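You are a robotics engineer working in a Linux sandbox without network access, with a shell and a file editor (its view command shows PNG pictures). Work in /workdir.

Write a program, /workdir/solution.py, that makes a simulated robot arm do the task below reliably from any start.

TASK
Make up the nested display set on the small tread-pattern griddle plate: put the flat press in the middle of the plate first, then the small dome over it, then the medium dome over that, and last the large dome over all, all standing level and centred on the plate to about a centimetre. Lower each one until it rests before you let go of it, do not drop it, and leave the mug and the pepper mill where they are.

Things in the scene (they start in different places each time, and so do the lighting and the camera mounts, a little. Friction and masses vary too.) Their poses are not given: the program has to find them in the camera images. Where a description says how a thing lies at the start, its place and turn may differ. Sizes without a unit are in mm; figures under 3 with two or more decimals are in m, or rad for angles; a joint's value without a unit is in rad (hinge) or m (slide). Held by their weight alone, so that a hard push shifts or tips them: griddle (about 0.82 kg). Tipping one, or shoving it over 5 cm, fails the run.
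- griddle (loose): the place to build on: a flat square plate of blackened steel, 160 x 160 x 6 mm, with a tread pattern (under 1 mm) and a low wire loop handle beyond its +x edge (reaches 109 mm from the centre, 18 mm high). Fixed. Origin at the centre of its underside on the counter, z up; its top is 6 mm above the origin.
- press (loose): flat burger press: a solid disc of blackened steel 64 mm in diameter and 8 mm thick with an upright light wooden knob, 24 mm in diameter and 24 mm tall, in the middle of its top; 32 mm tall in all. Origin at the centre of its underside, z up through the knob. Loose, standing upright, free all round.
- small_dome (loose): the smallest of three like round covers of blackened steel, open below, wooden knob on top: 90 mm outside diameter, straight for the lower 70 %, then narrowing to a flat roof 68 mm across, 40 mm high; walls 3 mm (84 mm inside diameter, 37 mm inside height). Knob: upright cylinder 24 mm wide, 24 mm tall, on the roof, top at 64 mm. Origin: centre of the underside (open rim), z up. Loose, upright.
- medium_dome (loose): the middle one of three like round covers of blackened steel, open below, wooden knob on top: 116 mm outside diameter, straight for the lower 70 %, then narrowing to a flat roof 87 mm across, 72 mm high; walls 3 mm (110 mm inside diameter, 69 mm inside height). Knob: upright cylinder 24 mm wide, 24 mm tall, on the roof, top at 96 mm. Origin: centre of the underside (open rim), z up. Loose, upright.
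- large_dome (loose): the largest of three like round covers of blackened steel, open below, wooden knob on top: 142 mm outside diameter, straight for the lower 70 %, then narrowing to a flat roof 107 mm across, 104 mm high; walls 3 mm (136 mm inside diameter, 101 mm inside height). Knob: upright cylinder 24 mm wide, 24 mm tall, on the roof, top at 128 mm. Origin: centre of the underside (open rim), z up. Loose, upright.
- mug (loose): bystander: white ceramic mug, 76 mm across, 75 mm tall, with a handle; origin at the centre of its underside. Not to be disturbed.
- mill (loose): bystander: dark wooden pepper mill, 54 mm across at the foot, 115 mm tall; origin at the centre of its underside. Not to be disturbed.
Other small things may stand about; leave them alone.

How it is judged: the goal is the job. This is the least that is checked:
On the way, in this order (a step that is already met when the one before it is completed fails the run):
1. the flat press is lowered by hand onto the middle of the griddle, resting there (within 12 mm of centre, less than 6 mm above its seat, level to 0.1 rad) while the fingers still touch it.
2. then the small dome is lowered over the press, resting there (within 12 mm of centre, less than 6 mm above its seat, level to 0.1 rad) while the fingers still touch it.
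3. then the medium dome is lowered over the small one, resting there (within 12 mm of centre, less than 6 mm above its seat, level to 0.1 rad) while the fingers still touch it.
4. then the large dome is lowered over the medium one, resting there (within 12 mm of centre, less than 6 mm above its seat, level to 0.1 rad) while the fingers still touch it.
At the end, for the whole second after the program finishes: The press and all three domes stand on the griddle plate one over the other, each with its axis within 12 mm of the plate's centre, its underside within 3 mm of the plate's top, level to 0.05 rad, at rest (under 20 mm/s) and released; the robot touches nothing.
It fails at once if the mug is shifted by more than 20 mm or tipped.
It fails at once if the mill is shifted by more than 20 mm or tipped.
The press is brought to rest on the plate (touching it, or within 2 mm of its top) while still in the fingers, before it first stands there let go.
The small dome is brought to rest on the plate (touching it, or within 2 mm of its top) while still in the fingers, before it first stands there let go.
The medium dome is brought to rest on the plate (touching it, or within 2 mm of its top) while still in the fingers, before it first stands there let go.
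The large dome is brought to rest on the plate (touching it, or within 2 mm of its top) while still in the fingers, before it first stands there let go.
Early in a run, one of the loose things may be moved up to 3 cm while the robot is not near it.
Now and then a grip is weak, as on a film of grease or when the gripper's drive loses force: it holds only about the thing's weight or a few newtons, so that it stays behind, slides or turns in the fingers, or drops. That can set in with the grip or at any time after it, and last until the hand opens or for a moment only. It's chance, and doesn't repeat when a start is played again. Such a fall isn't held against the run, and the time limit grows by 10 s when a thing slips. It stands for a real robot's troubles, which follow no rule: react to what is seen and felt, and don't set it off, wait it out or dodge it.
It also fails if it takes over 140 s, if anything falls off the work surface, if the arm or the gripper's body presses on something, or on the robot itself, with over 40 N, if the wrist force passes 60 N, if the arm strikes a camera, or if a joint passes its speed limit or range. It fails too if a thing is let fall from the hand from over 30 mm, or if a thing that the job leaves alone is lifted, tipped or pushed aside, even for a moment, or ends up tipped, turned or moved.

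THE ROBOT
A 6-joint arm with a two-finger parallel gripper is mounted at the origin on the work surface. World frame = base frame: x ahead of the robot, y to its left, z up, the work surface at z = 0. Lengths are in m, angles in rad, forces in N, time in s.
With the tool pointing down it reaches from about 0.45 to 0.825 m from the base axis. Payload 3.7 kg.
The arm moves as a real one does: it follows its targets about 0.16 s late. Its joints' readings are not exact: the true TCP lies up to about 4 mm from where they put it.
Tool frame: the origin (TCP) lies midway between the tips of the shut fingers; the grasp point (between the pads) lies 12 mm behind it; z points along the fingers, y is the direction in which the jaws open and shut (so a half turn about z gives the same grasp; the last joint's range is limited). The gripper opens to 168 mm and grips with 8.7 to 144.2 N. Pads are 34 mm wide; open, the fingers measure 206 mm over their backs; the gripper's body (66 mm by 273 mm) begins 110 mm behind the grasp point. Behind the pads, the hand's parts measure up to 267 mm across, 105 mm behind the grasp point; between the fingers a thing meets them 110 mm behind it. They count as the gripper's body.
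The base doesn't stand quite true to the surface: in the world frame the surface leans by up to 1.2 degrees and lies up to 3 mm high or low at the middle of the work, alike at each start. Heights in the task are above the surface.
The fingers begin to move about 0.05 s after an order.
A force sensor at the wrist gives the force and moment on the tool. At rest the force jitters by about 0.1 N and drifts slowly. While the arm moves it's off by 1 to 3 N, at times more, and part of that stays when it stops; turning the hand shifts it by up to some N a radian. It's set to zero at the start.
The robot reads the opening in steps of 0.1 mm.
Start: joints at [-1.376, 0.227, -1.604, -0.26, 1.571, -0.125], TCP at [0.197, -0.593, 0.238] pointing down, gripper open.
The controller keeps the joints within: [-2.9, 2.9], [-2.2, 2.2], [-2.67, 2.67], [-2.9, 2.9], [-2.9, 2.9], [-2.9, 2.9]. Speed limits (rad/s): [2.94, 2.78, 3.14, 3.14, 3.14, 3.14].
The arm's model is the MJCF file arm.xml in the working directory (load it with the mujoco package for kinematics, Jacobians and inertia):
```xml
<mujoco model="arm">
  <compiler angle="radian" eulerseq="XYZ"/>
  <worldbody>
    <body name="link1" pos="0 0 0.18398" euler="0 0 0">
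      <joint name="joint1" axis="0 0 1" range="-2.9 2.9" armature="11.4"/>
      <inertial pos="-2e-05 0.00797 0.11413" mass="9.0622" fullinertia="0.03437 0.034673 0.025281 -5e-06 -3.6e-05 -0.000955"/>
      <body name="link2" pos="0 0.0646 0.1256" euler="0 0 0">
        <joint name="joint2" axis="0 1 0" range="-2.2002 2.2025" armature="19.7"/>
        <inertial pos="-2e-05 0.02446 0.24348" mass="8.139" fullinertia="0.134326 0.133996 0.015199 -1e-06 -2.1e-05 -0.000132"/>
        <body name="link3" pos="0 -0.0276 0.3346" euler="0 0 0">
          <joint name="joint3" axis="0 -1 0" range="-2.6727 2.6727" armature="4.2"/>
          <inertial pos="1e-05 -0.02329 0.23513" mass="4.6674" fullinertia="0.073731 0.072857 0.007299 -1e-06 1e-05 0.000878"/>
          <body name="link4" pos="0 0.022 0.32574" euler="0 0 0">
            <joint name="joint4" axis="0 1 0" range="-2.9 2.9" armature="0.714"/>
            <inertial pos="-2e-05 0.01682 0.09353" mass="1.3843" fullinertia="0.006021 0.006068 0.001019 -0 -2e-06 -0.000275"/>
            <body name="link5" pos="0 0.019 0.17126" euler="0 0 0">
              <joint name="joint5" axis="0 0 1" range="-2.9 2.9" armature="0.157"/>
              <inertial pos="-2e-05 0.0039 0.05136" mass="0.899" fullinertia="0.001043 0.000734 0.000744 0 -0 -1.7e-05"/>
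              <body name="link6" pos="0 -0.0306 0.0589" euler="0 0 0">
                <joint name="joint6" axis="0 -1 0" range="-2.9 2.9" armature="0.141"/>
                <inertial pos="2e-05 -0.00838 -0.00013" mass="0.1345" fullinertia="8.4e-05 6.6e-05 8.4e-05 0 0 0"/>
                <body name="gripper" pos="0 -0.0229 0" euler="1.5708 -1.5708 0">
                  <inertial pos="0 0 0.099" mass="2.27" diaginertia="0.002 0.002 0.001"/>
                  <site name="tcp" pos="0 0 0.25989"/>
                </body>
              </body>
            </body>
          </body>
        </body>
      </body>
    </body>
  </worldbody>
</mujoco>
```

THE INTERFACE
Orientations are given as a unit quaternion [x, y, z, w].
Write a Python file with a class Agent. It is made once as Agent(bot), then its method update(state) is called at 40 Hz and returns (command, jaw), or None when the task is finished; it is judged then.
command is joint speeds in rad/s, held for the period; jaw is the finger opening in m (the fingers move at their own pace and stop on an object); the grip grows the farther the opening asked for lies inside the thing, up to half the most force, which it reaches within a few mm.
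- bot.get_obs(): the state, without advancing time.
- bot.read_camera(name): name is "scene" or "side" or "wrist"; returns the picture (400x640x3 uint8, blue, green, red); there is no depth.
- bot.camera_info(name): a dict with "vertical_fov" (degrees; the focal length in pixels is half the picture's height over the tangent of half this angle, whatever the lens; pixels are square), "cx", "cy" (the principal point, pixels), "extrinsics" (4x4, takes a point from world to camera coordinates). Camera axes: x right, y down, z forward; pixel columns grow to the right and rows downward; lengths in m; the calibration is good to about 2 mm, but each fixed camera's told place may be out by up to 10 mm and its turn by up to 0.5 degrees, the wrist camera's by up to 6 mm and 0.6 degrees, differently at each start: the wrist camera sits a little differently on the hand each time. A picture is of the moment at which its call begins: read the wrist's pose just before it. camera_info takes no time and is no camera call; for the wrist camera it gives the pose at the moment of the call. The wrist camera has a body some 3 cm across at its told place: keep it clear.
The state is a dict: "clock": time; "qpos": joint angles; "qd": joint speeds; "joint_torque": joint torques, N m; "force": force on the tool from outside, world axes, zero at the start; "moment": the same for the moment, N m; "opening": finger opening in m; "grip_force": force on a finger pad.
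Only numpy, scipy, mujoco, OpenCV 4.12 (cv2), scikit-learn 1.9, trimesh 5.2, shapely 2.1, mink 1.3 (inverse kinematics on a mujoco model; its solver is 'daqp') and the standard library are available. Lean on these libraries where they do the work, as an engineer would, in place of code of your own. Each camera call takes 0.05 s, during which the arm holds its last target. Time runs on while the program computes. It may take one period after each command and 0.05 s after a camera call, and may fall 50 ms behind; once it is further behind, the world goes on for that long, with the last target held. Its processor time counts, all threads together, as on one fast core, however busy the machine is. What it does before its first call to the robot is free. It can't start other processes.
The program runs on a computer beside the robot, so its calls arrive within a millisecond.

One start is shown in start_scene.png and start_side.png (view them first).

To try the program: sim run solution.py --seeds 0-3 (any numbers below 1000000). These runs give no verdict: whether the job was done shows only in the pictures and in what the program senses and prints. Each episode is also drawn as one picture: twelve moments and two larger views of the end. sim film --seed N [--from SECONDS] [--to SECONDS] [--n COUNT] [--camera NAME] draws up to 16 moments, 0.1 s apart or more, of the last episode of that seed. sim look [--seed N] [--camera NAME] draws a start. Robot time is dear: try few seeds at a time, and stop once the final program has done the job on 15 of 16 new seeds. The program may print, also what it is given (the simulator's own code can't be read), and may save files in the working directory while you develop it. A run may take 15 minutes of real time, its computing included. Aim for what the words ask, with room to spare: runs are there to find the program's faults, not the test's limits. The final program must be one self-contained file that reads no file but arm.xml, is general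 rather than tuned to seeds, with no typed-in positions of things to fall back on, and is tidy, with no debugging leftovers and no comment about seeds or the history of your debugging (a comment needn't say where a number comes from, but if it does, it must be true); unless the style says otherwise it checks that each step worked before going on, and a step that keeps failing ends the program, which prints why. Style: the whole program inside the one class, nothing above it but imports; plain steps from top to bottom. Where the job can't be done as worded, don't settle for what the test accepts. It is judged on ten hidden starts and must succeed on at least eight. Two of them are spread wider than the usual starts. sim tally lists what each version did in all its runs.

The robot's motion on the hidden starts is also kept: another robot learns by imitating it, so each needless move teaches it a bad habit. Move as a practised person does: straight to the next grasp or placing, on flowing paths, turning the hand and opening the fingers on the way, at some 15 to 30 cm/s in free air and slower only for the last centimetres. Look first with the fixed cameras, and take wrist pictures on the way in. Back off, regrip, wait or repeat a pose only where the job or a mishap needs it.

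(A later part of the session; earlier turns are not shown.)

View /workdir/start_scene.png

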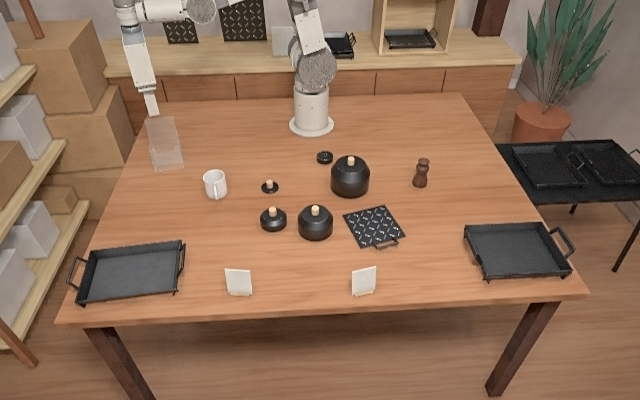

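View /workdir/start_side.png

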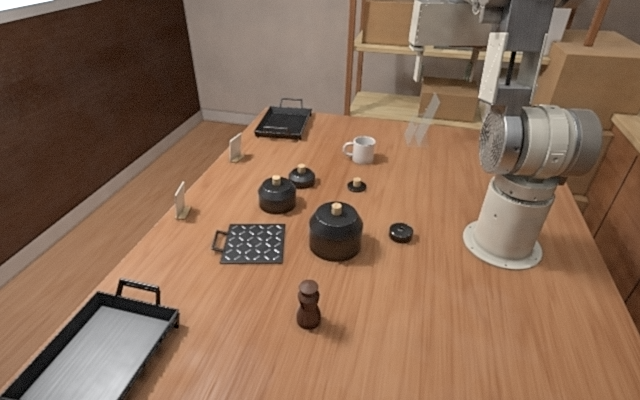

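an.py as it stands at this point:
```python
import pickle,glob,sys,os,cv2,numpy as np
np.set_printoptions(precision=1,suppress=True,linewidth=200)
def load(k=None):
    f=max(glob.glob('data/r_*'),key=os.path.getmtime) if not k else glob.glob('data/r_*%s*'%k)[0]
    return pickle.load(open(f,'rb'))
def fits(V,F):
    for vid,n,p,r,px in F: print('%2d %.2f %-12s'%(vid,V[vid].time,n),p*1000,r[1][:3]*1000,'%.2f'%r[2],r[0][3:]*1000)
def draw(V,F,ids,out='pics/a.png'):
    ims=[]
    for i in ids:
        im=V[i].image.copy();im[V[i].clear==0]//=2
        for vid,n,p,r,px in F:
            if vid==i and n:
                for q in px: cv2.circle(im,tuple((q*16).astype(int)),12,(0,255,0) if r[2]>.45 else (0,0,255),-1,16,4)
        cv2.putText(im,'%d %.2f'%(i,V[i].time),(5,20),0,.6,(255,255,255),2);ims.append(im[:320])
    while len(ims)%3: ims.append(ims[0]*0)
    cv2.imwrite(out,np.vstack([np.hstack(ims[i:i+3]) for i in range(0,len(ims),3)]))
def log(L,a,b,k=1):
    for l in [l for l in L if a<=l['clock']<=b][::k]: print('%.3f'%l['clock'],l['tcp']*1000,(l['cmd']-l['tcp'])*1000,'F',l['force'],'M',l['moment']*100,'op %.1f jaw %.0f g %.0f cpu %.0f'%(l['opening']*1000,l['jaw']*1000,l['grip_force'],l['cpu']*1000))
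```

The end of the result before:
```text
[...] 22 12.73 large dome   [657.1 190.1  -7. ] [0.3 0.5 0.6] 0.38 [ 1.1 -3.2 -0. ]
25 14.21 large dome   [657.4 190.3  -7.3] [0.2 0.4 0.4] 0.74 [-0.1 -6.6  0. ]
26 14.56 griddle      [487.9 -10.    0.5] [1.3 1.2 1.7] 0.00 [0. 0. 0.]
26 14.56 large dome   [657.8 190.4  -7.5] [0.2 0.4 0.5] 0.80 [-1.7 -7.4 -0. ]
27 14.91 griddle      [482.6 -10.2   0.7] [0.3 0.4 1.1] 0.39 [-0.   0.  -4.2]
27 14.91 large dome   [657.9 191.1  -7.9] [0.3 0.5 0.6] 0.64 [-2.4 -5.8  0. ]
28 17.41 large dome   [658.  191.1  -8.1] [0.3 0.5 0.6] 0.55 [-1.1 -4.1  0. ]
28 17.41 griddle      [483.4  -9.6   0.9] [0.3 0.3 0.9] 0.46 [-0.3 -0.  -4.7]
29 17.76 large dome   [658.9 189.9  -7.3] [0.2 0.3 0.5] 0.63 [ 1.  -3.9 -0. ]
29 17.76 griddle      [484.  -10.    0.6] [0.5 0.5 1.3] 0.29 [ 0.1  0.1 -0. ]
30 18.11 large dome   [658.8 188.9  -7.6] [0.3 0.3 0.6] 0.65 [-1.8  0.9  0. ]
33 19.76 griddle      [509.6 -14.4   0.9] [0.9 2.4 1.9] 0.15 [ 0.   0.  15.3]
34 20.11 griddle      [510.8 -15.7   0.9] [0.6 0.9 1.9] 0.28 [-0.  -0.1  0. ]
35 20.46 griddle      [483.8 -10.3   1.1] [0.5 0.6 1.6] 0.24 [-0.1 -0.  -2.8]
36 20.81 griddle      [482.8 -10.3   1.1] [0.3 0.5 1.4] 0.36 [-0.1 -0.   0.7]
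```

View /workdir/pics/film_26_1.png

```bash
cd /workdir; python -c "
from an import *
L,V,F=load();draw(V,F,[3,5,6,9,10,11,14,18,19,21,22,26,27,30,36]);log(L,2.8,3.9);print();log(L,5.5,6.9);print();log(L,18.6,19.4);print();log(L,21.6,22.8);print(sorted(round(l['cpu']*1000) for l in L)[-50:])"
```

View /workdir/pics/a.png

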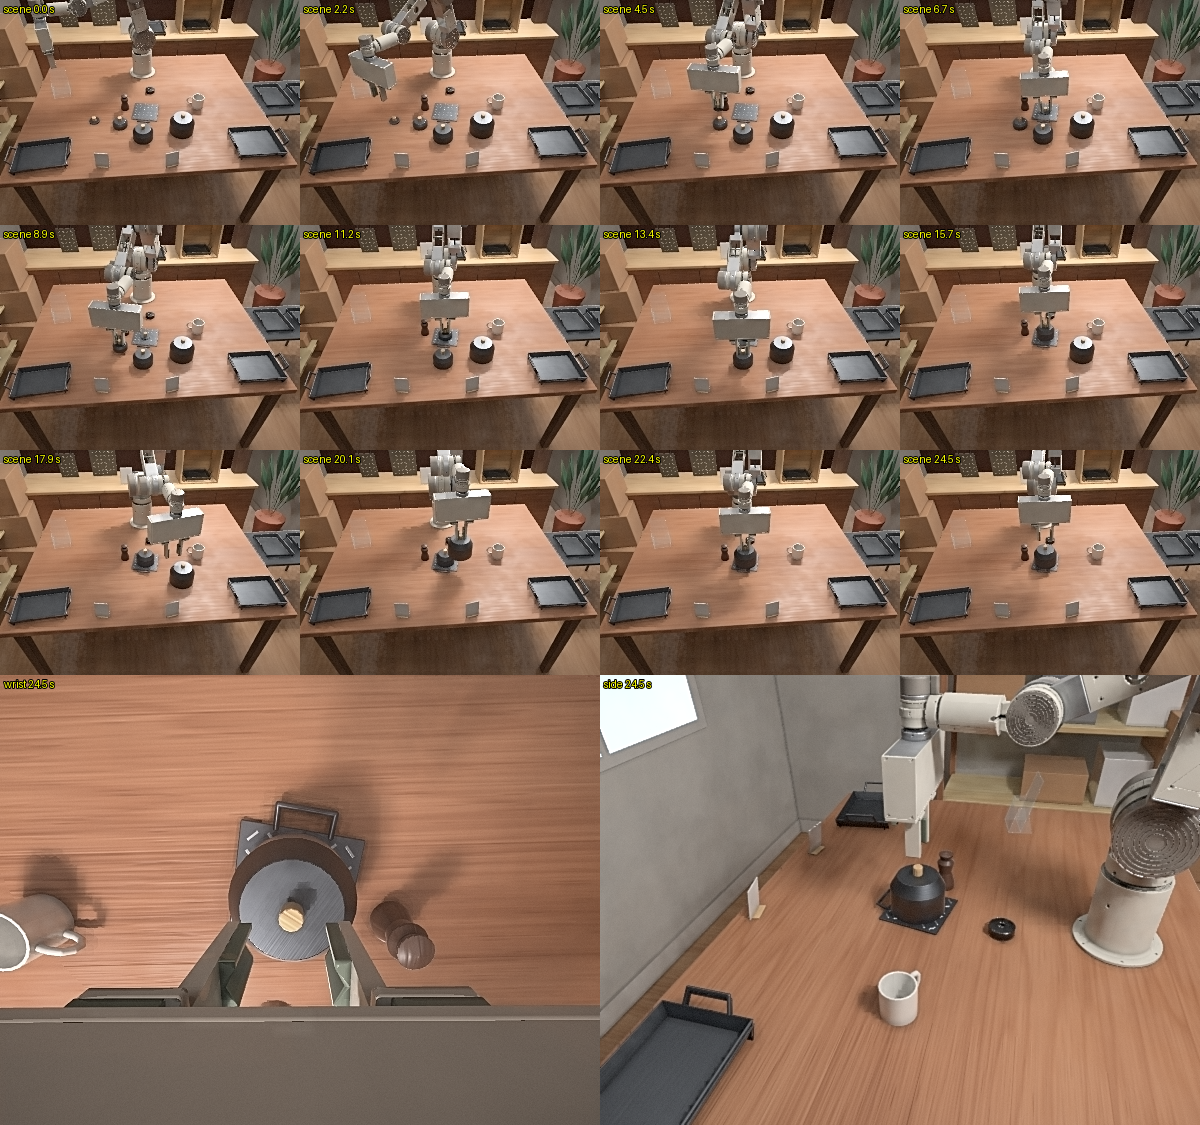

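```text
2.833 [ 542.1 -325.    36.3] [ -0.6  -1.4 -15.2] F [ 3.   3.4 -0.5] M [ 5.5 -9.   6.2] op 56.0 jaw 56 g 0 cpu 3
2.858 [ 542.1 -324.8   33.4] [ -0.5  -1.6 -13.6] F [ 3.   4.2 -2. ] M [ 7.6 -3.6  6.8] op 56.0 jaw 56 g 0 cpu 1
2.883 [ 542.  -324.8   31. ] [ -0.4  -1.6 -12.4] F [ 1.3  3.7 -1.1] M [-0.6  3.5  5.5] op 56.0 jaw 56 g 0 cpu 0
2.908 [ 542.1 -324.8   28.9] [ -0.4  -1.5 -11.3] F [ 1.7  3.3 -1.3] M [ 5.  -0.9  6.1] op 56.0 jaw 56 g 0 cpu 0
2.933 [ 542.2 -325.    27.1] [ -0.5  -1.4 -10.6] F [ 1.5  3.5 -0.2] M [ 3.2 -2.4  5.9] op 56.0 jaw 56 g 0 cpu 1
2.958 [ 542.4 -325.2   25.5] [-0.6 -1.2 -9.5] F [ 1.   3.  -0.5] M [ 1.7 -1.9  5.8] op 56.0 jaw 56 g 0 cpu 0
2.983 [ 542.6 -325.4   24.1] [-0.8 -1.  -8.5] F [ 1.6  3.4 -0.6] M [ 2.5 -2.1  6.7] op 56.0 jaw 56 g 0 cpu 1
3.008 [ 542.7 -325.6   22.8] [-0.8 -0.7 -7.7] F [ 1.5  3.4 -0.5] M [ 1.3 -3.   5.8] op 56.0 jaw 56 g 0 cpu 0
3.033 [ 542.7 -325.8   21.6] [-0.9 -0.5 -7. ] F [ 2.6  3.  -0.3] M [ 0.2 -3.   6.5] op 56.0 jaw 56 g 0 cpu 1
3.058 [ 542.8 -326.    20.5] [-0.9 -0.3 -5.9] F [ 2.   2.7 -0.8] M [ 0.2 -2.7  6.4] op 56.0 jaw 56 g 0 cpu 1
3.083 [ 542.7 -326.2   19.5] [-0.8 -0.2 -4.9] F [ 2.   3.2 -0.9] M [ 1.6 -1.4  6.7] op 56.0 jaw 0 g 0 cpu 0
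3.108 [ 542.7 -326.3   18.6] [-0.8 -0.1 -4.1] F [ 2.3  2.8 -0.6] M [ 1.2 -1.5  7.1] op 56.0 jaw 0 g 0 cpu 48
3.233 [ 542.6 -326.7   16.2] [-0.7  0.3 -1.6] F [ 2.3  3.4 -0.7] M [ 1.3 -1.   6.7] op 46.4 jaw 0 g 0 cpu 0
3.258 [ 542.6 -326.7   16. ] [-0.7  0.4 -1.5] F [ 2.4  3.4 -0.4] M [ 1.4 -1.8  6.8] op 42.8 jaw 0 g 0 cpu 0
3.283 [ 542.6 -326.8   16. ] [-0.7  0.4 -1.4] F [ 2.3  3.4 -0.3] M [ 1.3 -1.2  6.7] op 39.2 jaw 0 g 0 cpu 0
3.308 [ 542.6 -326.9   16. ] [-0.7  0.5 -1.4] F [ 2.1  3.5 -0.2] M [ 1.8 -1.2  6.6] op 35.3 jaw 0 g 0 cpu 0
3.333 [ 542.7 -326.9   16. ] [-0.8  0.6 -1.5] F [ 2.   3.3 -0.1] M [ 1.8 -0.9  6.3] op 31.5 jaw 0 g 0 cpu 0
3.358 [ 542.7 -326.9   16. ] [-0.8  0.6 -1.5] F [ 1.9  3.4 -0. ] M [ 1.4 -1.2  6.8] op 27.6 jaw 0 g 0 cpu 0
3.383 [ 542.8 -326.9   16. ] [-0.9  0.6 -1.5] F [ 4.9  5.9 -0.1] M [-18.6  -5.9   6.7] op 23.8 jaw 0 g 5 cpu 0
3.408 [ 542.7 -327.    16. ] [-0.8  0.7 -0.9] F [2.1 3.1 0.8] M [-12.6   8.1   6.1] op 22.7 jaw 0 g 72 cpu 7
3.433 [ 542.8 -327.    16. ] [-0.9  0.7 -0.2] F [1.8 4.  1.6] M [14.5  8.8  5.6] op 22.7 jaw 0 g 72 cpu 0
3.458 [ 542.8 -327.    16. ] [-0.9  0.7  0.5] F [1.7 4.4 3. ] M [23.8 13.3  5.6] op 22.7 jaw 0 g 72 cpu 1
3.483 [ 542.8 -327.    16. ] [-0.9  0.8  2.1] F [1.9 4.5 2.8] M [22.4  9.2  5.6] op 22.7 jaw 0 g 72 cpu 0
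3.508 [ 542.8 -327.    16. ] [-0.9  0.8  4. ] F [1.8 4.5 2.8] M [23.   9.2  5.8] op 22.7 jaw 0 g 72 cpu 0
3.533 [ 542.7 -327.    16. ] [-0.8  0.9  6.4] F [2.9 3.1 1.4] M [ -9.5 -23.1   8. ] op 22.7 jaw 0 g 72 cpu 0
3.558 [ 542.6 -326.9   16. ] [-0.7  0.9  9.2] F [2.8 2.4 0.4] M [-22.2 -17.3   6.9] op 22.7 jaw 0 g 72 cpu 0
3.583 [ 542.3 -326.7   16.1] [-0.4  0.9 12.5] F [ 2.4  2.8 -2.5] M [ -7.2 -10.7   6.6] op 22.7 jaw 0 g 72 cpu 1
3.608 [ 541.8 -326.3   16.3] [ 0.1  0.9 15.9] F [ 2.3  3.4 -4.2] M [ 0.8 -2.   6.6] op 22.7 jaw 0 g 72 cpu 0
3.633 [ 541.4 -325.9   16.9] [ 0.6  1.1 19.5] F [ 2.5  3.3 -4.8] M [ 0.4 -0.8  6.6] op 22.7 jaw 0 g 72 cpu 0
3.658 [ 540.9 -325.6   17.9] [ 1.   1.8 22.9] F [ 1.9  3.3 -5. ] M [ 1.4 -1.3  6.4] op 22.7 jaw 0 g 72 cpu 0
3.683 [ 540.6 -325.3   19.5] [ 1.4  3.  25.7] F [ 1.6  3.3 -5.5] M [ 0.3 -1.4  6.3] op 22.7 jaw 0 g 72 cpu 0
3.708 [ 540.3 -325.1   21.7] [ 1.8  4.7 27.3] F [ 2.1  3.2 -4.7] M [-0.8 -2.1  6.6] op 22.7 jaw 0 g 72 cpu 0
3.733 [ 540.  -324.8   24.4] [ 2.1  6.9 28. ] F [ 2.2  3.5 -5. ] M [-5.5  1.4  6.5] op 22.7 jaw 0 g 72 cpu 0
3.758 [ 539.9 -324.5   27.6] [ 2.3  9.7 27.8] F [ 2.7  3.1 -4.8] M [-7.2  5.2  7.3] op 22.7 jaw 0 g 72 cpu 2
3.783 [ 540.  -324.1   31.4] [ 2.2 13.1 26.9] F [ 2.4  3.8 -3.6] M [-9.   6.7  6.7] op 22.7 jaw 0 g 72 cpu 0
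3.808 [ 540.3 -323.6   35.7] [ 1.9 17.1 25.4] F [ 2.   1.9 -3.3] M [-12.8   7.5   6.6] op 22.7 jaw 0 g 72 cpu 1
3.833 [ 540.9 -322.9   40.2] [ 1.4 21.4 23.5] F [ 1.9  2.  -2.6] M [-21.4  -1.1   6.2] op 22.7 jaw 0 g 72 cpu 0
3.858 [ 541.5 -321.8   44.7] [ 0.8 25.9 21.5] F [ 1.7  1.5 -2.2] M [-28.6  -3.6   6.4] op 22.7 jaw 0 g 72 cpu 0
3.883 [ 542.  -320.2   49. ] [ 0.3 30.2 19.8] F [ 1.8  0.7 -1.3] M [-32.5  -6.2   6.3] op 22.7 jaw 0 g 72 cpu 1

5.508 [486.9  -8.9  36.4] [-3.4 -0.5 -8.9] F [ 2.   5.9 -1.4] M [ 0.2 -1.6 10.9] op 22.7 jaw 0 g 72 cpu 0
5.533 [486.6  -9.1  35.3] [-3.2 -0.3 -8.5] F [ 2.3  5.9 -1.2] M [ 0.3 -1.7 11.1] op 22.7 jaw 0 g 72 cpu 0
5.558 [486.2  -9.3  34.1] [-2.9 -0.2 -8. ] F [ 3.1  5.8 -1.4] M [-0.1 -0.8 10.6] op 22.7 jaw 0 g 72 cpu 0
5.583 [485.9  -9.5  32.9] [-2.7 -0.1 -7.4] F [ 2.4  6.2 -2.1] M [-0.1  0.3 10.4] op 22.7 jaw 0 g 72 cpu 0
5.608 [485.5  -9.6  31.8] [-2.4 -0.  -6.8] F [ 1.7  6.5 -2.2] M [ 0.2  0.1 10.7] op 22.7 jaw 0 g 72 cpu 0
5.633 [485.1  -9.7  30.6] [-2.1  0.  -6.2] F [ 2.1  6.7 -2. ] M [ 0.7  0.2 10.9] op 22.7 jaw 0 g 72 cpu 1
5.658 [484.8  -9.7  29.6] [-1.8  0.  -5.5] F [ 2.   5.9 -2.4] M [ 1.   1.1 11. ] op 22.7 jaw 0 g 72 cpu 0
5.683 [484.5  -9.8  28.6] [-1.6  0.1 -4.9] F [ 1.8  6.2 -2.8] M [ 0.3  0.8 11.3] op 22.7 jaw 0 g 72 cpu 0
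5.708 [484.2  -9.8  27.7] [-1.4  0.1 -4.4] F [ 1.3  5.9 -3.1] M [ 1.   0.2 10.4] op 22.7 jaw 0 g 72 cpu 0
5.733 [484.   -9.8  26.9] [-1.2  0.1 -4. ] F [ 1.5  6.6 -2.3] M [ 1.   0.4 10.6] op 22.7 jaw 0 g 72 cpu 0
5.758 [483.9  -9.8  26.2] [-1.1  0.1 -3.7] F [ 1.5  6.3 -2.4] M [ 1.6 -0.5  9.9] op 22.7 jaw 0 g 72 cpu 0
5.783 [483.8  -9.9  25.6] [-1.   0.1 -3.4] F [ 2.   6.2 -2.5] M [ 1.6 -0.4 10.2] op 22.7 jaw 0 g 72 cpu 0
5.808 [483.7  -9.9  25.1] [-0.9  0.1 -3.2] F [ 1.5  5.9 -2.3] M [ 1.4 -0.  10.8] op 22.7 jaw 0 g 72 cpu 0
5.833 [483.6  -9.9  24.7] [-0.9  0.1 -3. ] F [ 1.9  5.9 -2. ] M [ 1.3 -0.8 10.2] op 22.7 jaw 0 g 72 cpu 0
5.858 [483.6  -9.9  24.3] [-0.9  0.1 -2.9] F [ 2.   5.9 -2. ] M [ 1.7 -0.5  9.9] op 22.7 jaw 0 g 72 cpu 0
5.883 [483.6  -9.9  23.9] [-0.9  0.1 -2.9] F [ 1.8  6.  -2.1] M [ 1.8 -1.1 10.3] op 22.7 jaw 0 g 72 cpu 0
5.908 [483.6  -9.9  23.6] [-1.   0.1 -2.9] F [ 1.5  6.4 -2.2] M [ 2.5 -1.8 11.4] op 22.7 jaw 0 g 72 cpu 0
5.933 [483.6  -9.9  23.3] [-1.   0.1 -2.9] F [ 1.8  6.1 -2. ] M [ 1.6 -1.9 10.1] op 22.7 jaw 0 g 72 cpu 0
5.958 [483.6  -9.9  23. ] [-1.   0.1 -2.9] F [ 1.5  6.1 -2.1] M [ 1.3 -1.4  9.7] op 22.7 jaw 0 g 72 cpu 0
5.983 [483.6 -10.   22.7] [-1.   0.1 -2.9] F [ 1.2  5.8 -1.9] M [ 1.4 -1.4 10.6] op 22.7 jaw 0 g 72 cpu 0
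6.008 [483.6 -10.   22.4] [-1.   0.1 -2.9] F [ 1.6  6.1 -1.6] M [ 1.7 -1.5 10.3] op 22.7 jaw 0 g 72 cpu 0
6.033 [483.6 -10.   22.1] [-1.   0.1 -2.9] F [ 1.7  5.7 -1.4] M [ 1.8 -1.4 10. ] op 22.7 jaw 0 g 72 cpu 1
6.058 [483.6 -10.   21.8] [-1.   0.1 -2.9] F [ 2.   5.8 -1.5] M [ 1.8 -1.9 10.5] op 22.7 jaw 0 g 72 cpu 0
6.083 [483.6 -10.   21.5] [-1.   0.1 -2.9] F [ 2.3  5.8 -1.6] M [ 1.3 -1.4 10.4] op 22.7 jaw 0 g 72 cpu 0
6.108 [483.5 -10.   21.2] [-0.9  0.1 -2.8] F [ 1.8  6.5 -1.8] M [ 1.8 -1.2 10.5] op 22.7 jaw 0 g 72 cpu 0
6.133 [483.5 -10.   20.8] [-0.9  0.1 -2.8] F [ 2.1  6.3 -1.9] M [ 1.3 -1.6 10.8] op 22.7 jaw 0 g 72 cpu 0
6.158 [483.5 -10.   20.5] [-0.9  0.1 -2.8] F [ 2.1  6.2 -2. ] M [ 1.8 -1.5 11. ] op 22.7 jaw 0 g 72 cpu 0
6.183 [483.4 -10.   20.2] [-0.8  0.1 -2.7] F [ 1.8  6.1 -1.7] M [ 1.5 -2.2 10.3] op 22.7 jaw 0 g 72 cpu 0
6.208 [483.4 -10.   19.8] [-0.8  0.1 -2.7] F [ 1.7  6.3 -1.6] M [ 2.  -1.3 11.2] op 22.7 jaw 0 g 72 cpu 0
6.233 [483.4 -10.   19.5] [-0.8  0.1 -2.7] F [ 1.6  6.5 -1.9] M [ 2.1 -1.5 10.6] op 22.7 jaw 0 g 72 cpu 0
6.258 [483.3 -10.   19.2] [-0.8  0.1 -2.6] F [ 1.8  6.4 -1.6] M [ 1.9 -1.7 10.3] op 22.7 jaw 0 g 72 cpu 0
6.283 [483.3 -10.   18.9] [-0.8  0.1 -2.6] F [1.7 6.5 1. ] M [ 7.7 -3.2 11.3] op 22.7 jaw 0 g 72 cpu 1
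6.308 [483.6 -10.   18.8] [-0.  0.  0.] F [-1.3  7.2 11.5] M [18.3 82.  10.3] op 22.7 jaw 0 g 72 cpu 0
6.333 [483.9 -10.1  18.7] [-0.4  0.1  0. ] F [-2.   7.  14.1] M [12.1 96.9 10.9] op 22.7 jaw 0 g 72 cpu 0
6.358 [484.2 -10.1  18.7] [-0.6  0.1  0. ] F [-2.6  7.3 19.8] M [ 20.1 122.   10.9] op 22.7 jaw 0 g 72 cpu 0
6.383 [484.3 -10.2  18.7] [-0.8  0.1  0.1] F [-4.2  7.5 24.9] M [ 27.1 158.9  11.2] op 22.7 jaw 0 g 72 cpu 0
6.408 [484.4 -10.2  18.7] [-0.8  0.2  0. ] F [-1.5  7.1 15.2] M [17.  93.  11.6] op 22.7 jaw 0 g 72 cpu 0
6.433 [484.4 -10.2  18.7] [-0.9  0.2  0. ] F [ 0.8  6.9 12.2] M [ 5.5 32.  10.1] op 22.7 jaw 0 g 72 cpu 0
6.458 [484.4 -10.2  18.7] [-0.8  0.2  0. ] F [3.4 6.1 6.5] M [ -8.6 -42.4  11.2] op 22.7 jaw 0 g 72 cpu 0
6.483 [484.3 -10.2  18.8] [-0.8  0.1  0.6] F [3.2 5.9 4.7] M [-12.7 -34.2  12.2] op 22.7 jaw 56 g 72 cpu 4
6.508 [484.2 -10.2  18.8] [-0.7  0.1  1.3] F [3.1 5.8 4.1] M [-12.4 -30.1  11.9] op 22.7 jaw 56 g 72 cpu 1
6.533 [484.2 -10.1  18.8] [-0.6  0.1  1.9] F [2.9 6.  3.5] M [-12.7 -28.9  11.8] op 22.7 jaw 56 g 72 cpu 0
6.558 [484.  -10.1  18.8] [-0.5  0.1  3.5] F [3.  6.1 2.2] M [  0.3 -27.6  10. ] op 23.9 jaw 56 g 1 cpu 1
6.583 [483.7 -10.1  18.6] [-0.1 -0.   5.6] F [1.7 6.3 0. ] M [ 4.1 -3.1 10.5] op 26.2 jaw 56 g 0 cpu 0
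6.608 [483.3 -10.   18.6] [ 0.3 -0.1  8.1] F [ 1.7  6.2 -0.9] M [ 2.5 -1.7 10.1] op 29.0 jaw 56 g 0 cpu 0
6.633 [482.9  -9.9  18.6] [ 0.7 -0.2 10.9] F [ 2.   5.9 -0.6] M [ 2.1 -1.1 11.6] op 32.4 jaw 56 g 0 cpu 0
6.658 [482.5  -9.8  18.9] [ 1.1 -0.3 13.8] F [ 1.5  5.8 -1.3] M [ 2.7 -0.8 11.5] op 35.9 jaw 56 g 0 cpu 0
6.683 [482.2  -9.8  19.5] [ 1.5 -0.5 17. ] F [ 1.1  5.5 -1.4] M [ 3.1 -2.  10.9] op 39.6 jaw 56 g 0 cpu 1
6.708 [481.9  -9.7  20.5] [ 1.9 -0.7 20.2] F [ 0.7  4.7 -0.5] M [ 3.2 -1.1 10.5] op 43.4 jaw 56 g 0 cpu 1
6.733 [481.8  -9.7  21.9] [ 2.3 -1.1 23.3] F [ 1.4  4.8 -1. ] M [ 3.  -0.6 10.9] op 47.2 jaw 56 g 0 cpu 0
6.758 [481.7  -9.7  23.7] [ 2.8 -1.8 26.3] F [ 2.1  5.9 -1.4] M [ 2.6 -1.7 10.3] op 50.7 jaw 56 g 0 cpu 0
6.783 [481.7  -9.7  26.1] [ 3.5 -2.7 28.4] F [ 0.5  6.6 -2.4] M [ 2.6 -1.7 10.9] op 53.0 jaw 56 g 0 cpu 0
6.808 [481.7  -9.7  28.9] [ 4.4 -4.  29.4] F [ 1.3  6.7 -3.5] M [ 4.5 -1.2 10.9] op 54.1 jaw 56 g 0 cpu 0
6.833 [481.9  -9.8  32.2] [ 5.4 -5.6 29.4] F [ 1.1  7.  -4.3] M [ 6.7  0.6 11. ] op 54.9 jaw 56 g 0 cpu 1
6.858 [482.2 -10.   35.9] [ 6.5 -7.5 28.4] F [ 1.6  7.9 -2.2] M [ 8.7  3.9 10.5] op 55.3 jaw 56 g 0 cpu 0
6.883 [482.8 -10.4  40.1] [ 7.6 -9.7 26.8] F [ 1.8  6.7 -1.9] M [12.4  6.5 10.3] op 55.6 jaw 56 g 0 cpu 0

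18.608 [661.2 189.8 107.2] [-0.5  0.3 -5.8] F [ 1.4  7.9 -0.5] M [ 6.5 -6.8 12.4] op 56.0 jaw 56 g 0 cpu 0
18.633 [661.2 189.8 106.2] [-0.6  0.3 -4.8] F [ 1.4  7.4 -0.7] M [ 6.3 -6.7 12.5] op 56.0 jaw 0 g 0 cpu 0
18.658 [661.3 189.8 105.4] [-0.6  0.3 -4. ] F [ 1.4  7.3 -0.7] M [ 5.7 -7.2 12.4] op 56.0 jaw 0 g 0 cpu 43
18.783 [661.4 189.9 103.2] [-0.7  0.3 -1.8] F [ 1.   7.7 -0.2] M [ 6.3 -6.7 12.4] op 46.4 jaw 0 g 0 cpu 0
18.808 [661.4 189.9 103.1] [-0.8  0.3 -1.6] F [ 1.5  7.4 -0.4] M [ 5.8 -6.8 12.3] op 42.8 jaw 0 g 0 cpu 0
18.833 [661.5 189.9 103. ] [-0.8  0.2 -1.6] F [ 1.3  7.5 -0.2] M [ 5.2 -6.6 12.8] op 39.2 jaw 0 g 0 cpu 0
18.858 [661.5 190.  103. ] [-0.8  0.2 -1.5] F [ 1.4  7.4 -0. ] M [ 6.4 -6.9 12.1] op 35.3 jaw 0 g 0 cpu 0
18.883 [661.5 190.  102.9] [-0.9  0.1 -1.5] F [1.5 7.3 0. ] M [ 6.5 -6.6 11.8] op 31.5 jaw 0 g 0 cpu 0
18.908 [661.5 190.1 102.9] [-0.9  0.1 -1.5] F [ 1.5  7.3 -0.1] M [ 6.1 -7.  12. ] op 27.6 jaw 0 g 0 cpu 0
18.933 [661.6 190.3 102.9] [-0.9 -0.1 -1.5] F [ 0.9 13.6  0.2] M [ 55.1 -10.3  11. ] op 23.8 jaw 0 g 5 cpu 0
18.958 [661.6 190.2 102.9] [-0.9 -0.1 -0.9] F [1.5 6.6 0.2] M [-28.4  -6.9  12.1] op 22.8 jaw 0 g 72 cpu 5
18.983 [661.6 190.2 102.9] [-0.9 -0.1 -0.2] F [-0.3  6.4  2.6] M [-25.   37.3  11.6] op 22.8 jaw 0 g 72 cpu 0
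19.008 [661.6 190.2 102.9] [-1.  -0.1  0.5] F [-0.4  6.4  3.7] M [-24.7  42.9  11.9] op 22.8 jaw 0 g 72 cpu 0
19.033 [661.6 190.2 102.9] [-0.9 -0.1  2.1] F [-0.2  6.2  3.5] M [-26.5  35.6  12.7] op 22.8 jaw 0 g 72 cpu 0
19.058 [661.6 190.2 102.9] [-0.9 -0.1  4. ] F [-0.1  6.4  3.3] M [-26.1  33.3  13.6] op 22.8 jaw 0 g 72 cpu 1
19.083 [661.6 190.2 102.9] [-0.9 -0.1  6.4] F [2.  6.7 3.5] M [-16.6 -20.1  14.4] op 22.8 jaw 0 g 72 cpu 0
19.108 [661.5 190.2 102.9] [-0.9 -0.2  9.2] F [3.6 7.5 2.7] M [  5.1 -67.9  14.7] op 22.8 jaw 0 g 72 cpu 1
19.133 [661.1 190.1 102.9] [-0.6 -0.2 12.5] F [ 3.1  7.  -0.8] M [  6.7 -52.7  13.8] op 22.8 jaw 0 g 72 cpu 1
19.158 [660.5 190.  103. ] [-0.1 -0.3 16.1] F [ 1.4  6.6 -5.3] M [  1.4 -29.9  13.8] op 22.8 jaw 0 g 72 cpu 0
19.183 [659.7 189.9 103.3] [ 0.4 -0.5 20. ] F [ 0.4  7.  -6.8] M [ 10.3 -10.4  13. ] op 22.8 jaw 0 g 72 cpu 1
19.208 [659.  189.8 104. ] [ 0.6 -1.  23.8] F [ 0.5  6.7 -7.4] M [ 2.3  2.8 13.5] op 22.8 jaw 0 g 72 cpu 0
19.233 [658.5 189.7 105.4] [ 0.3 -1.9 27.1] F [ 1.7  6.7 -7.8] M [ 5.1  0.6 12.6] op 22.8 jaw 0 g 72 cpu 0
19.258 [658.2 189.6 107.6] [-0.7 -3.3 29.4] F [ 1.8  6.4 -8.2] M [ 5.7 -5.9 12.6] op 22.8 jaw 0 g 72 cpu 0
19.283 [658.2 189.6 110.4] [-2.1 -5.  30.6] F [ 2.5  7.3 -8.4] M [  6.8 -11.9  12.5] op 22.8 jaw 0 g 72 cpu 0
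19.308 [658.1 189.6 113.9] [-4.1 -7.3 31. ] F [ 2.3  7.3 -7.1] M [ 15.3 -17.7  12.9] op 22.8 jaw 0 g 72 cpu 0
19.333 [658.  189.4 117.8] [ -6.5 -10.   30.9] F [ 2.   7.6 -5.8] M [ 19.9 -23.4  13. ] op 22.8 jaw 0 g 72 cpu 1
19.358 [657.8 189.1 122.1] [ -9.2 -13.   30.4] F [ 2.6  8.3 -5.9] M [ 26.1 -27.   12.1] op 22.8 jaw 0 g 72 cpu 1
19.383 [657.3 188.5 126.5] [-12.  -16.1  29.7] F [ 3.7  8.5 -4.6] M [ 29.9 -32.   12.3] op 22.8 jaw 0 g 72 cpu 0

21.608 [486.2  -8.4 120.6] [-0.9  0.  -3.2] F [ 1.7  5.8 -4.2] M [ 5.2 -8.1 11.6] op 22.8 jaw 0 g 72 cpu 0
21.633 [486.2  -8.5 120.3] [-0.8  0.  -3.2] F [ 2.4  5.8 -4.4] M [ 4.7 -7.9 11.1] op 22.8 jaw 0 g 72 cpu 0
21.658 [486.2  -8.5 119.9] [-0.8  0.  -3.1] F [ 2.1  6.2 -4.2] M [ 5.4 -8.4 11.2] op 22.8 jaw 0 g 72 cpu 0
21.683 [486.2  -8.5 119.6] [-0.8  0.1 -3.1] F [ 2.4  6.  -4. ] M [ 5.1 -8.6 10.9] op 22.8 jaw 0 g 72 cpu 0
21.708 [486.2  -8.5 119.2] [-0.8  0.1 -3.1] F [ 1.8  6.  -3.9] M [ 5.4 -8.  10.5] op 22.8 jaw 0 g 72 cpu 0
21.733 [486.2  -8.5 118.9] [-0.8  0.1 -3. ] F [ 2.1  5.6 -3.7] M [ 5.  -8.7 10.7] op 22.8 jaw 0 g 72 cpu 1
21.758 [486.1  -8.5 118.6] [-0.8  0.1 -3. ] F [ 2.   6.  -4.2] M [ 5.4 -8.2 10.5] op 22.8 jaw 0 g 72 cpu 0
21.783 [486.1  -8.5 118.2] [-0.8  0.1 -2.9] F [ 2.1  6.1 -4.3] M [ 5.2 -8.1 11.4] op 22.8 jaw 0 g 72 cpu 0
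21.808 [486.1  -8.5 117.9] [-0.8  0.1 -2.9] F [ 2.1  6.1 -3.9] M [ 4.8 -7.9 10.2] op 22.8 jaw 0 g 72 cpu 0
21.833 [486.1  -8.5 117.5] [-0.7  0.1 -2.9] F [ 2.2  6.1 -4. ] M [ 5.  -8.3 11.4] op 22.8 jaw 0 g 72 cpu 2
21.858 [486.   -8.5 117.2] [-0.7  0.1 -2.8] F [ 2.   6.1 -3.9] M [ 5.5 -8.  11. ] op 22.8 jaw 0 g 72 cpu 0
21.883 [486.   -8.5 116.9] [-0.7  0.1 -2.8] F [ 1.8  5.9 -4.3] M [ 4.9 -8.4 10.4] op 22.8 jaw 0 g 72 cpu 0
21.908 [486.   -8.5 116.5] [-0.7  0.1 -2.8] F [ 1.6  5.7 -4.3] M [ 5.2 -7.6 10.7] op 22.8 jaw 0 g 72 cpu 0
21.933 [486.   -8.5 116.2] [-0.7  0.1 -2.7] F [ 2.2  6.2 -4.6] M [ 5.5 -8.6 10.9] op 22.8 jaw 0 g 72 cpu 0
21.958 [486.   -8.5 115.9] [-0.7  0.1 -2.7] F [ 1.9  6.1 -4.5] M [ 5.1 -8.6 10.7] op 22.8 jaw 0 g 72 cpu 0
21.983 [486.   -8.5 115.6] [-0.7  0.1 -2.7] F [ 1.7  5.8 -4.3] M [ 5.2 -8.3 10.9] op 22.8 jaw 0 g 72 cpu 0
22.008 [485.9  -8.5 115.2] [-0.6  0.  -2.6] F [ 1.9  6.1 -4.8] M [ 5.2 -8.  10.5] op 22.8 jaw 0 g 72 cpu 0
22.033 [485.9  -8.5 114.9] [-0.6  0.1 -2.6] F [ 2.   6.1 -4.7] M [ 5.  -8.7 10.3] op 22.8 jaw 0 g 72 cpu 1
22.058 [485.9  -8.5 114.6] [-0.6  0.  -2.6] F [ 2.2  5.8 -4.6] M [ 5.  -8.  11.1] op 22.8 jaw 0 g 72 cpu 0
22.083 [485.9  -8.5 114.3] [-0.6  0.1 -2.6] F [ 2.3  6.1 -4.5] M [ 5.1 -7.9 11.2] op 22.8 jaw 0 g 72 cpu 1
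22.108 [485.9  -8.5 114. ] [-0.6  0.1 -2.6] F [ 2.2  6.4 -4.5] M [ 5.4 -6.9 10.5] op 22.8 jaw 0 g 72 cpu 0
22.133 [485.9  -8.6 113.7] [-0.6  0.1 -2.6] F [ 2.3  6.2 -4.6] M [ 4.7 -8.4 10.4] op 22.8 jaw 0 g 72 cpu 1
22.158 [485.9  -8.5 113.3] [-0.6  0.  -2.6] F [ 2.2  6.2 -4.5] M [ 5.3 -8.2 10.6] op 22.8 jaw 0 g 72 cpu 0
22.183 [485.9  -8.6 113.1] [-0.6  0.1 -2.6] F [ 2.1  6.3 -4.6] M [ 5.7 -7.9 11.4] op 22.8 jaw 0 g 72 cpu 0
22.208 [485.9  -8.5 112.7] [-0.6  0.  -2.6] F [ 2.3  6.1 -4.5] M [ 4.7 -8.2 10.1] op 22.8 jaw 0 g 72 cpu 0
22.233 [485.9  -8.6 112.4] [-0.6  0.  -2.6] F [ 2.4  6.  -4.4] M [ 5.  -8.2 10.8] op 22.8 jaw 0 g 72 cpu 0
22.258 [485.9  -8.6 112.2] [-0.6  0.1 -2.4] F [ 1.5  5.1 -2.2] M [-4.8 12.8 11.1] op 22.8 jaw 0 g 72 cpu 0
22.283 [486.   -8.6 112. ] [-0.  0.  0.] F [0.8 5.2 1.6] M [ 7.1 27.8 13. ] op 22.8 jaw 0 g 72 cpu 0
22.308 [486.3  -8.6 112. ] [-0.3  0.   0. ] F [-0.3  6.7  6.8] M [44.2 65.8 10.4] op 22.8 jaw 0 g 72 cpu 0
22.333 [486.5  -8.7 111.9] [-0.6  0.1  0. ] F [0.2 6.4 6.9] M [35.8 50.8 10.3] op 22.8 jaw 0 g 72 cpu 0
22.358 [486.6  -8.7 111.9] [-0.7  0.1  0. ] F [-1.5  6.7 13.8] M [43.6 99.1 10.7] op 22.8 jaw 0 g 72 cpu 0
22.383 [486.7  -8.7 111.9] [-0.7  0.1  0. ] F [-1.1  6.6  9.5] M [40.4 79.4 10.5] op 22.8 jaw 0 g 72 cpu 0
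22.408 [486.7  -8.7 111.9] [-0.7  0.1  0. ] F [1.8 6.2 4.1] M [ 7.7 -4.8 11.2] op 22.8 jaw 0 g 72 cpu 0
22.433 [486.6  -8.7 111.9] [-0.7  0.1  0.1] F [3.5 6.1 2. ] M [  6.7 -43.1  11.4] op 23.1 jaw 0 g 47 cpu 0
22.458 [486.6  -8.7 111.9] [-0.6  0.1  0.4] F [3.6 6.  2.1] M [  1.4 -44.9  11.4] op 23.2 jaw 56 g 40 cpu 0
22.483 [486.6  -8.7 111.9] [-0.6  0.1  1.6] F [3.5 5.9 2. ] M [ -1.1 -44.4  11.6] op 23.2 jaw 56 g 38 cpu 0
22.508 [486.5  -8.7 111.9] [-0.5  0.1  3.3] F [3.4 5.8 2. ] M [ -3.3 -45.5  11.1] op 23.2 jaw 56 g 38 cpu 1
22.533 [486.4  -8.7 111.9] [-0.4  0.1  5.7] F [2.4 5.9 0.7] M [  2.6 -11.   10.8] op 24.4 jaw 56 g 0 cpu 0
22.558 [486.2  -8.6 111.8] [-0.1  0.1  8.7] F [ 2.6  6.3 -0. ] M [ 6.6 -9.9 11.1] op 26.7 jaw 56 g 0 cpu 0
22.583 [485.8  -8.6 111.8] [ 0.3  0.1 12. ] F [ 2.7  6.5 -0.4] M [ 5.6 -7.4 10.7] op 29.6 jaw 56 g 0 cpu 0
22.608 [485.4  -8.5 112.1] [ 0.8  0.1 15.4] F [ 2.3  6.1 -1. ] M [ 5.9 -6.3 10.4] op 33.0 jaw 56 g 0 cpu 0
22.633 [485.1  -8.5 112.7] [ 1.2  0.1 18.8] F [ 1.5  5.6 -1.4] M [ 6.5 -5.1 10.6] op 36.4 jaw 56 g 0 cpu 0
22.658 [484.8  -8.4 113.8] [ 1.5  0.1 21.9] F [ 2.   5.3 -1.6] M [ 6.6 -5.3 11. ] op 40.2 jaw 56 g 0 cpu 0
22.683 [484.7  -8.4 115.5] [ 1.7  0.1 24.7] F [ 2.4  5.2 -1.5] M [ 6.  -5.4 11. ] op 43.9 jaw 56 g 0 cpu 0
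22.708 [484.7  -8.4 117.7] [ 1.8  0.1 27. ] F [ 1.4  5.  -1.9] M [ 6.1 -6.1 11.5] op 47.8 jaw 56 g 0 cpu 1
22.733 [484.8  -8.4 120.5] [ 1.8  0.2 28.7] F [ 2.1  4.9 -1.8] M [ 5.9 -6.9 11.1] op 51.2 jaw 56 g 0 cpu 0
22.758 [485.   -8.4 123.8] [ 1.7  0.3 30. ] F [ 1.8  6.  -0.5] M [ 5.7 -7.5 10.8] op 53.1 jaw 56 g 0 cpu 0
22.783 [485.2  -8.5 127.5] [ 1.5  0.4 30.7] F [ 2.   6.6 -0.8] M [ 5.5 -7.7 11.3] op 54.3 jaw 56 g 0 cpu 0
[5, 5, 5, 5, 5, 5, 5, 6, 6, 6, 6, 6, 7, 7, 7, 7, 7, 7, 8, 10, 11, 13, 13, 13, 14, 15, 15, 16, 16, 16, 17, 17, 17, 17, 17, 18, 18, 18, 19, 19, 21, 22, 22, 23, 23, 42, 43, 44, 48, 530]
```

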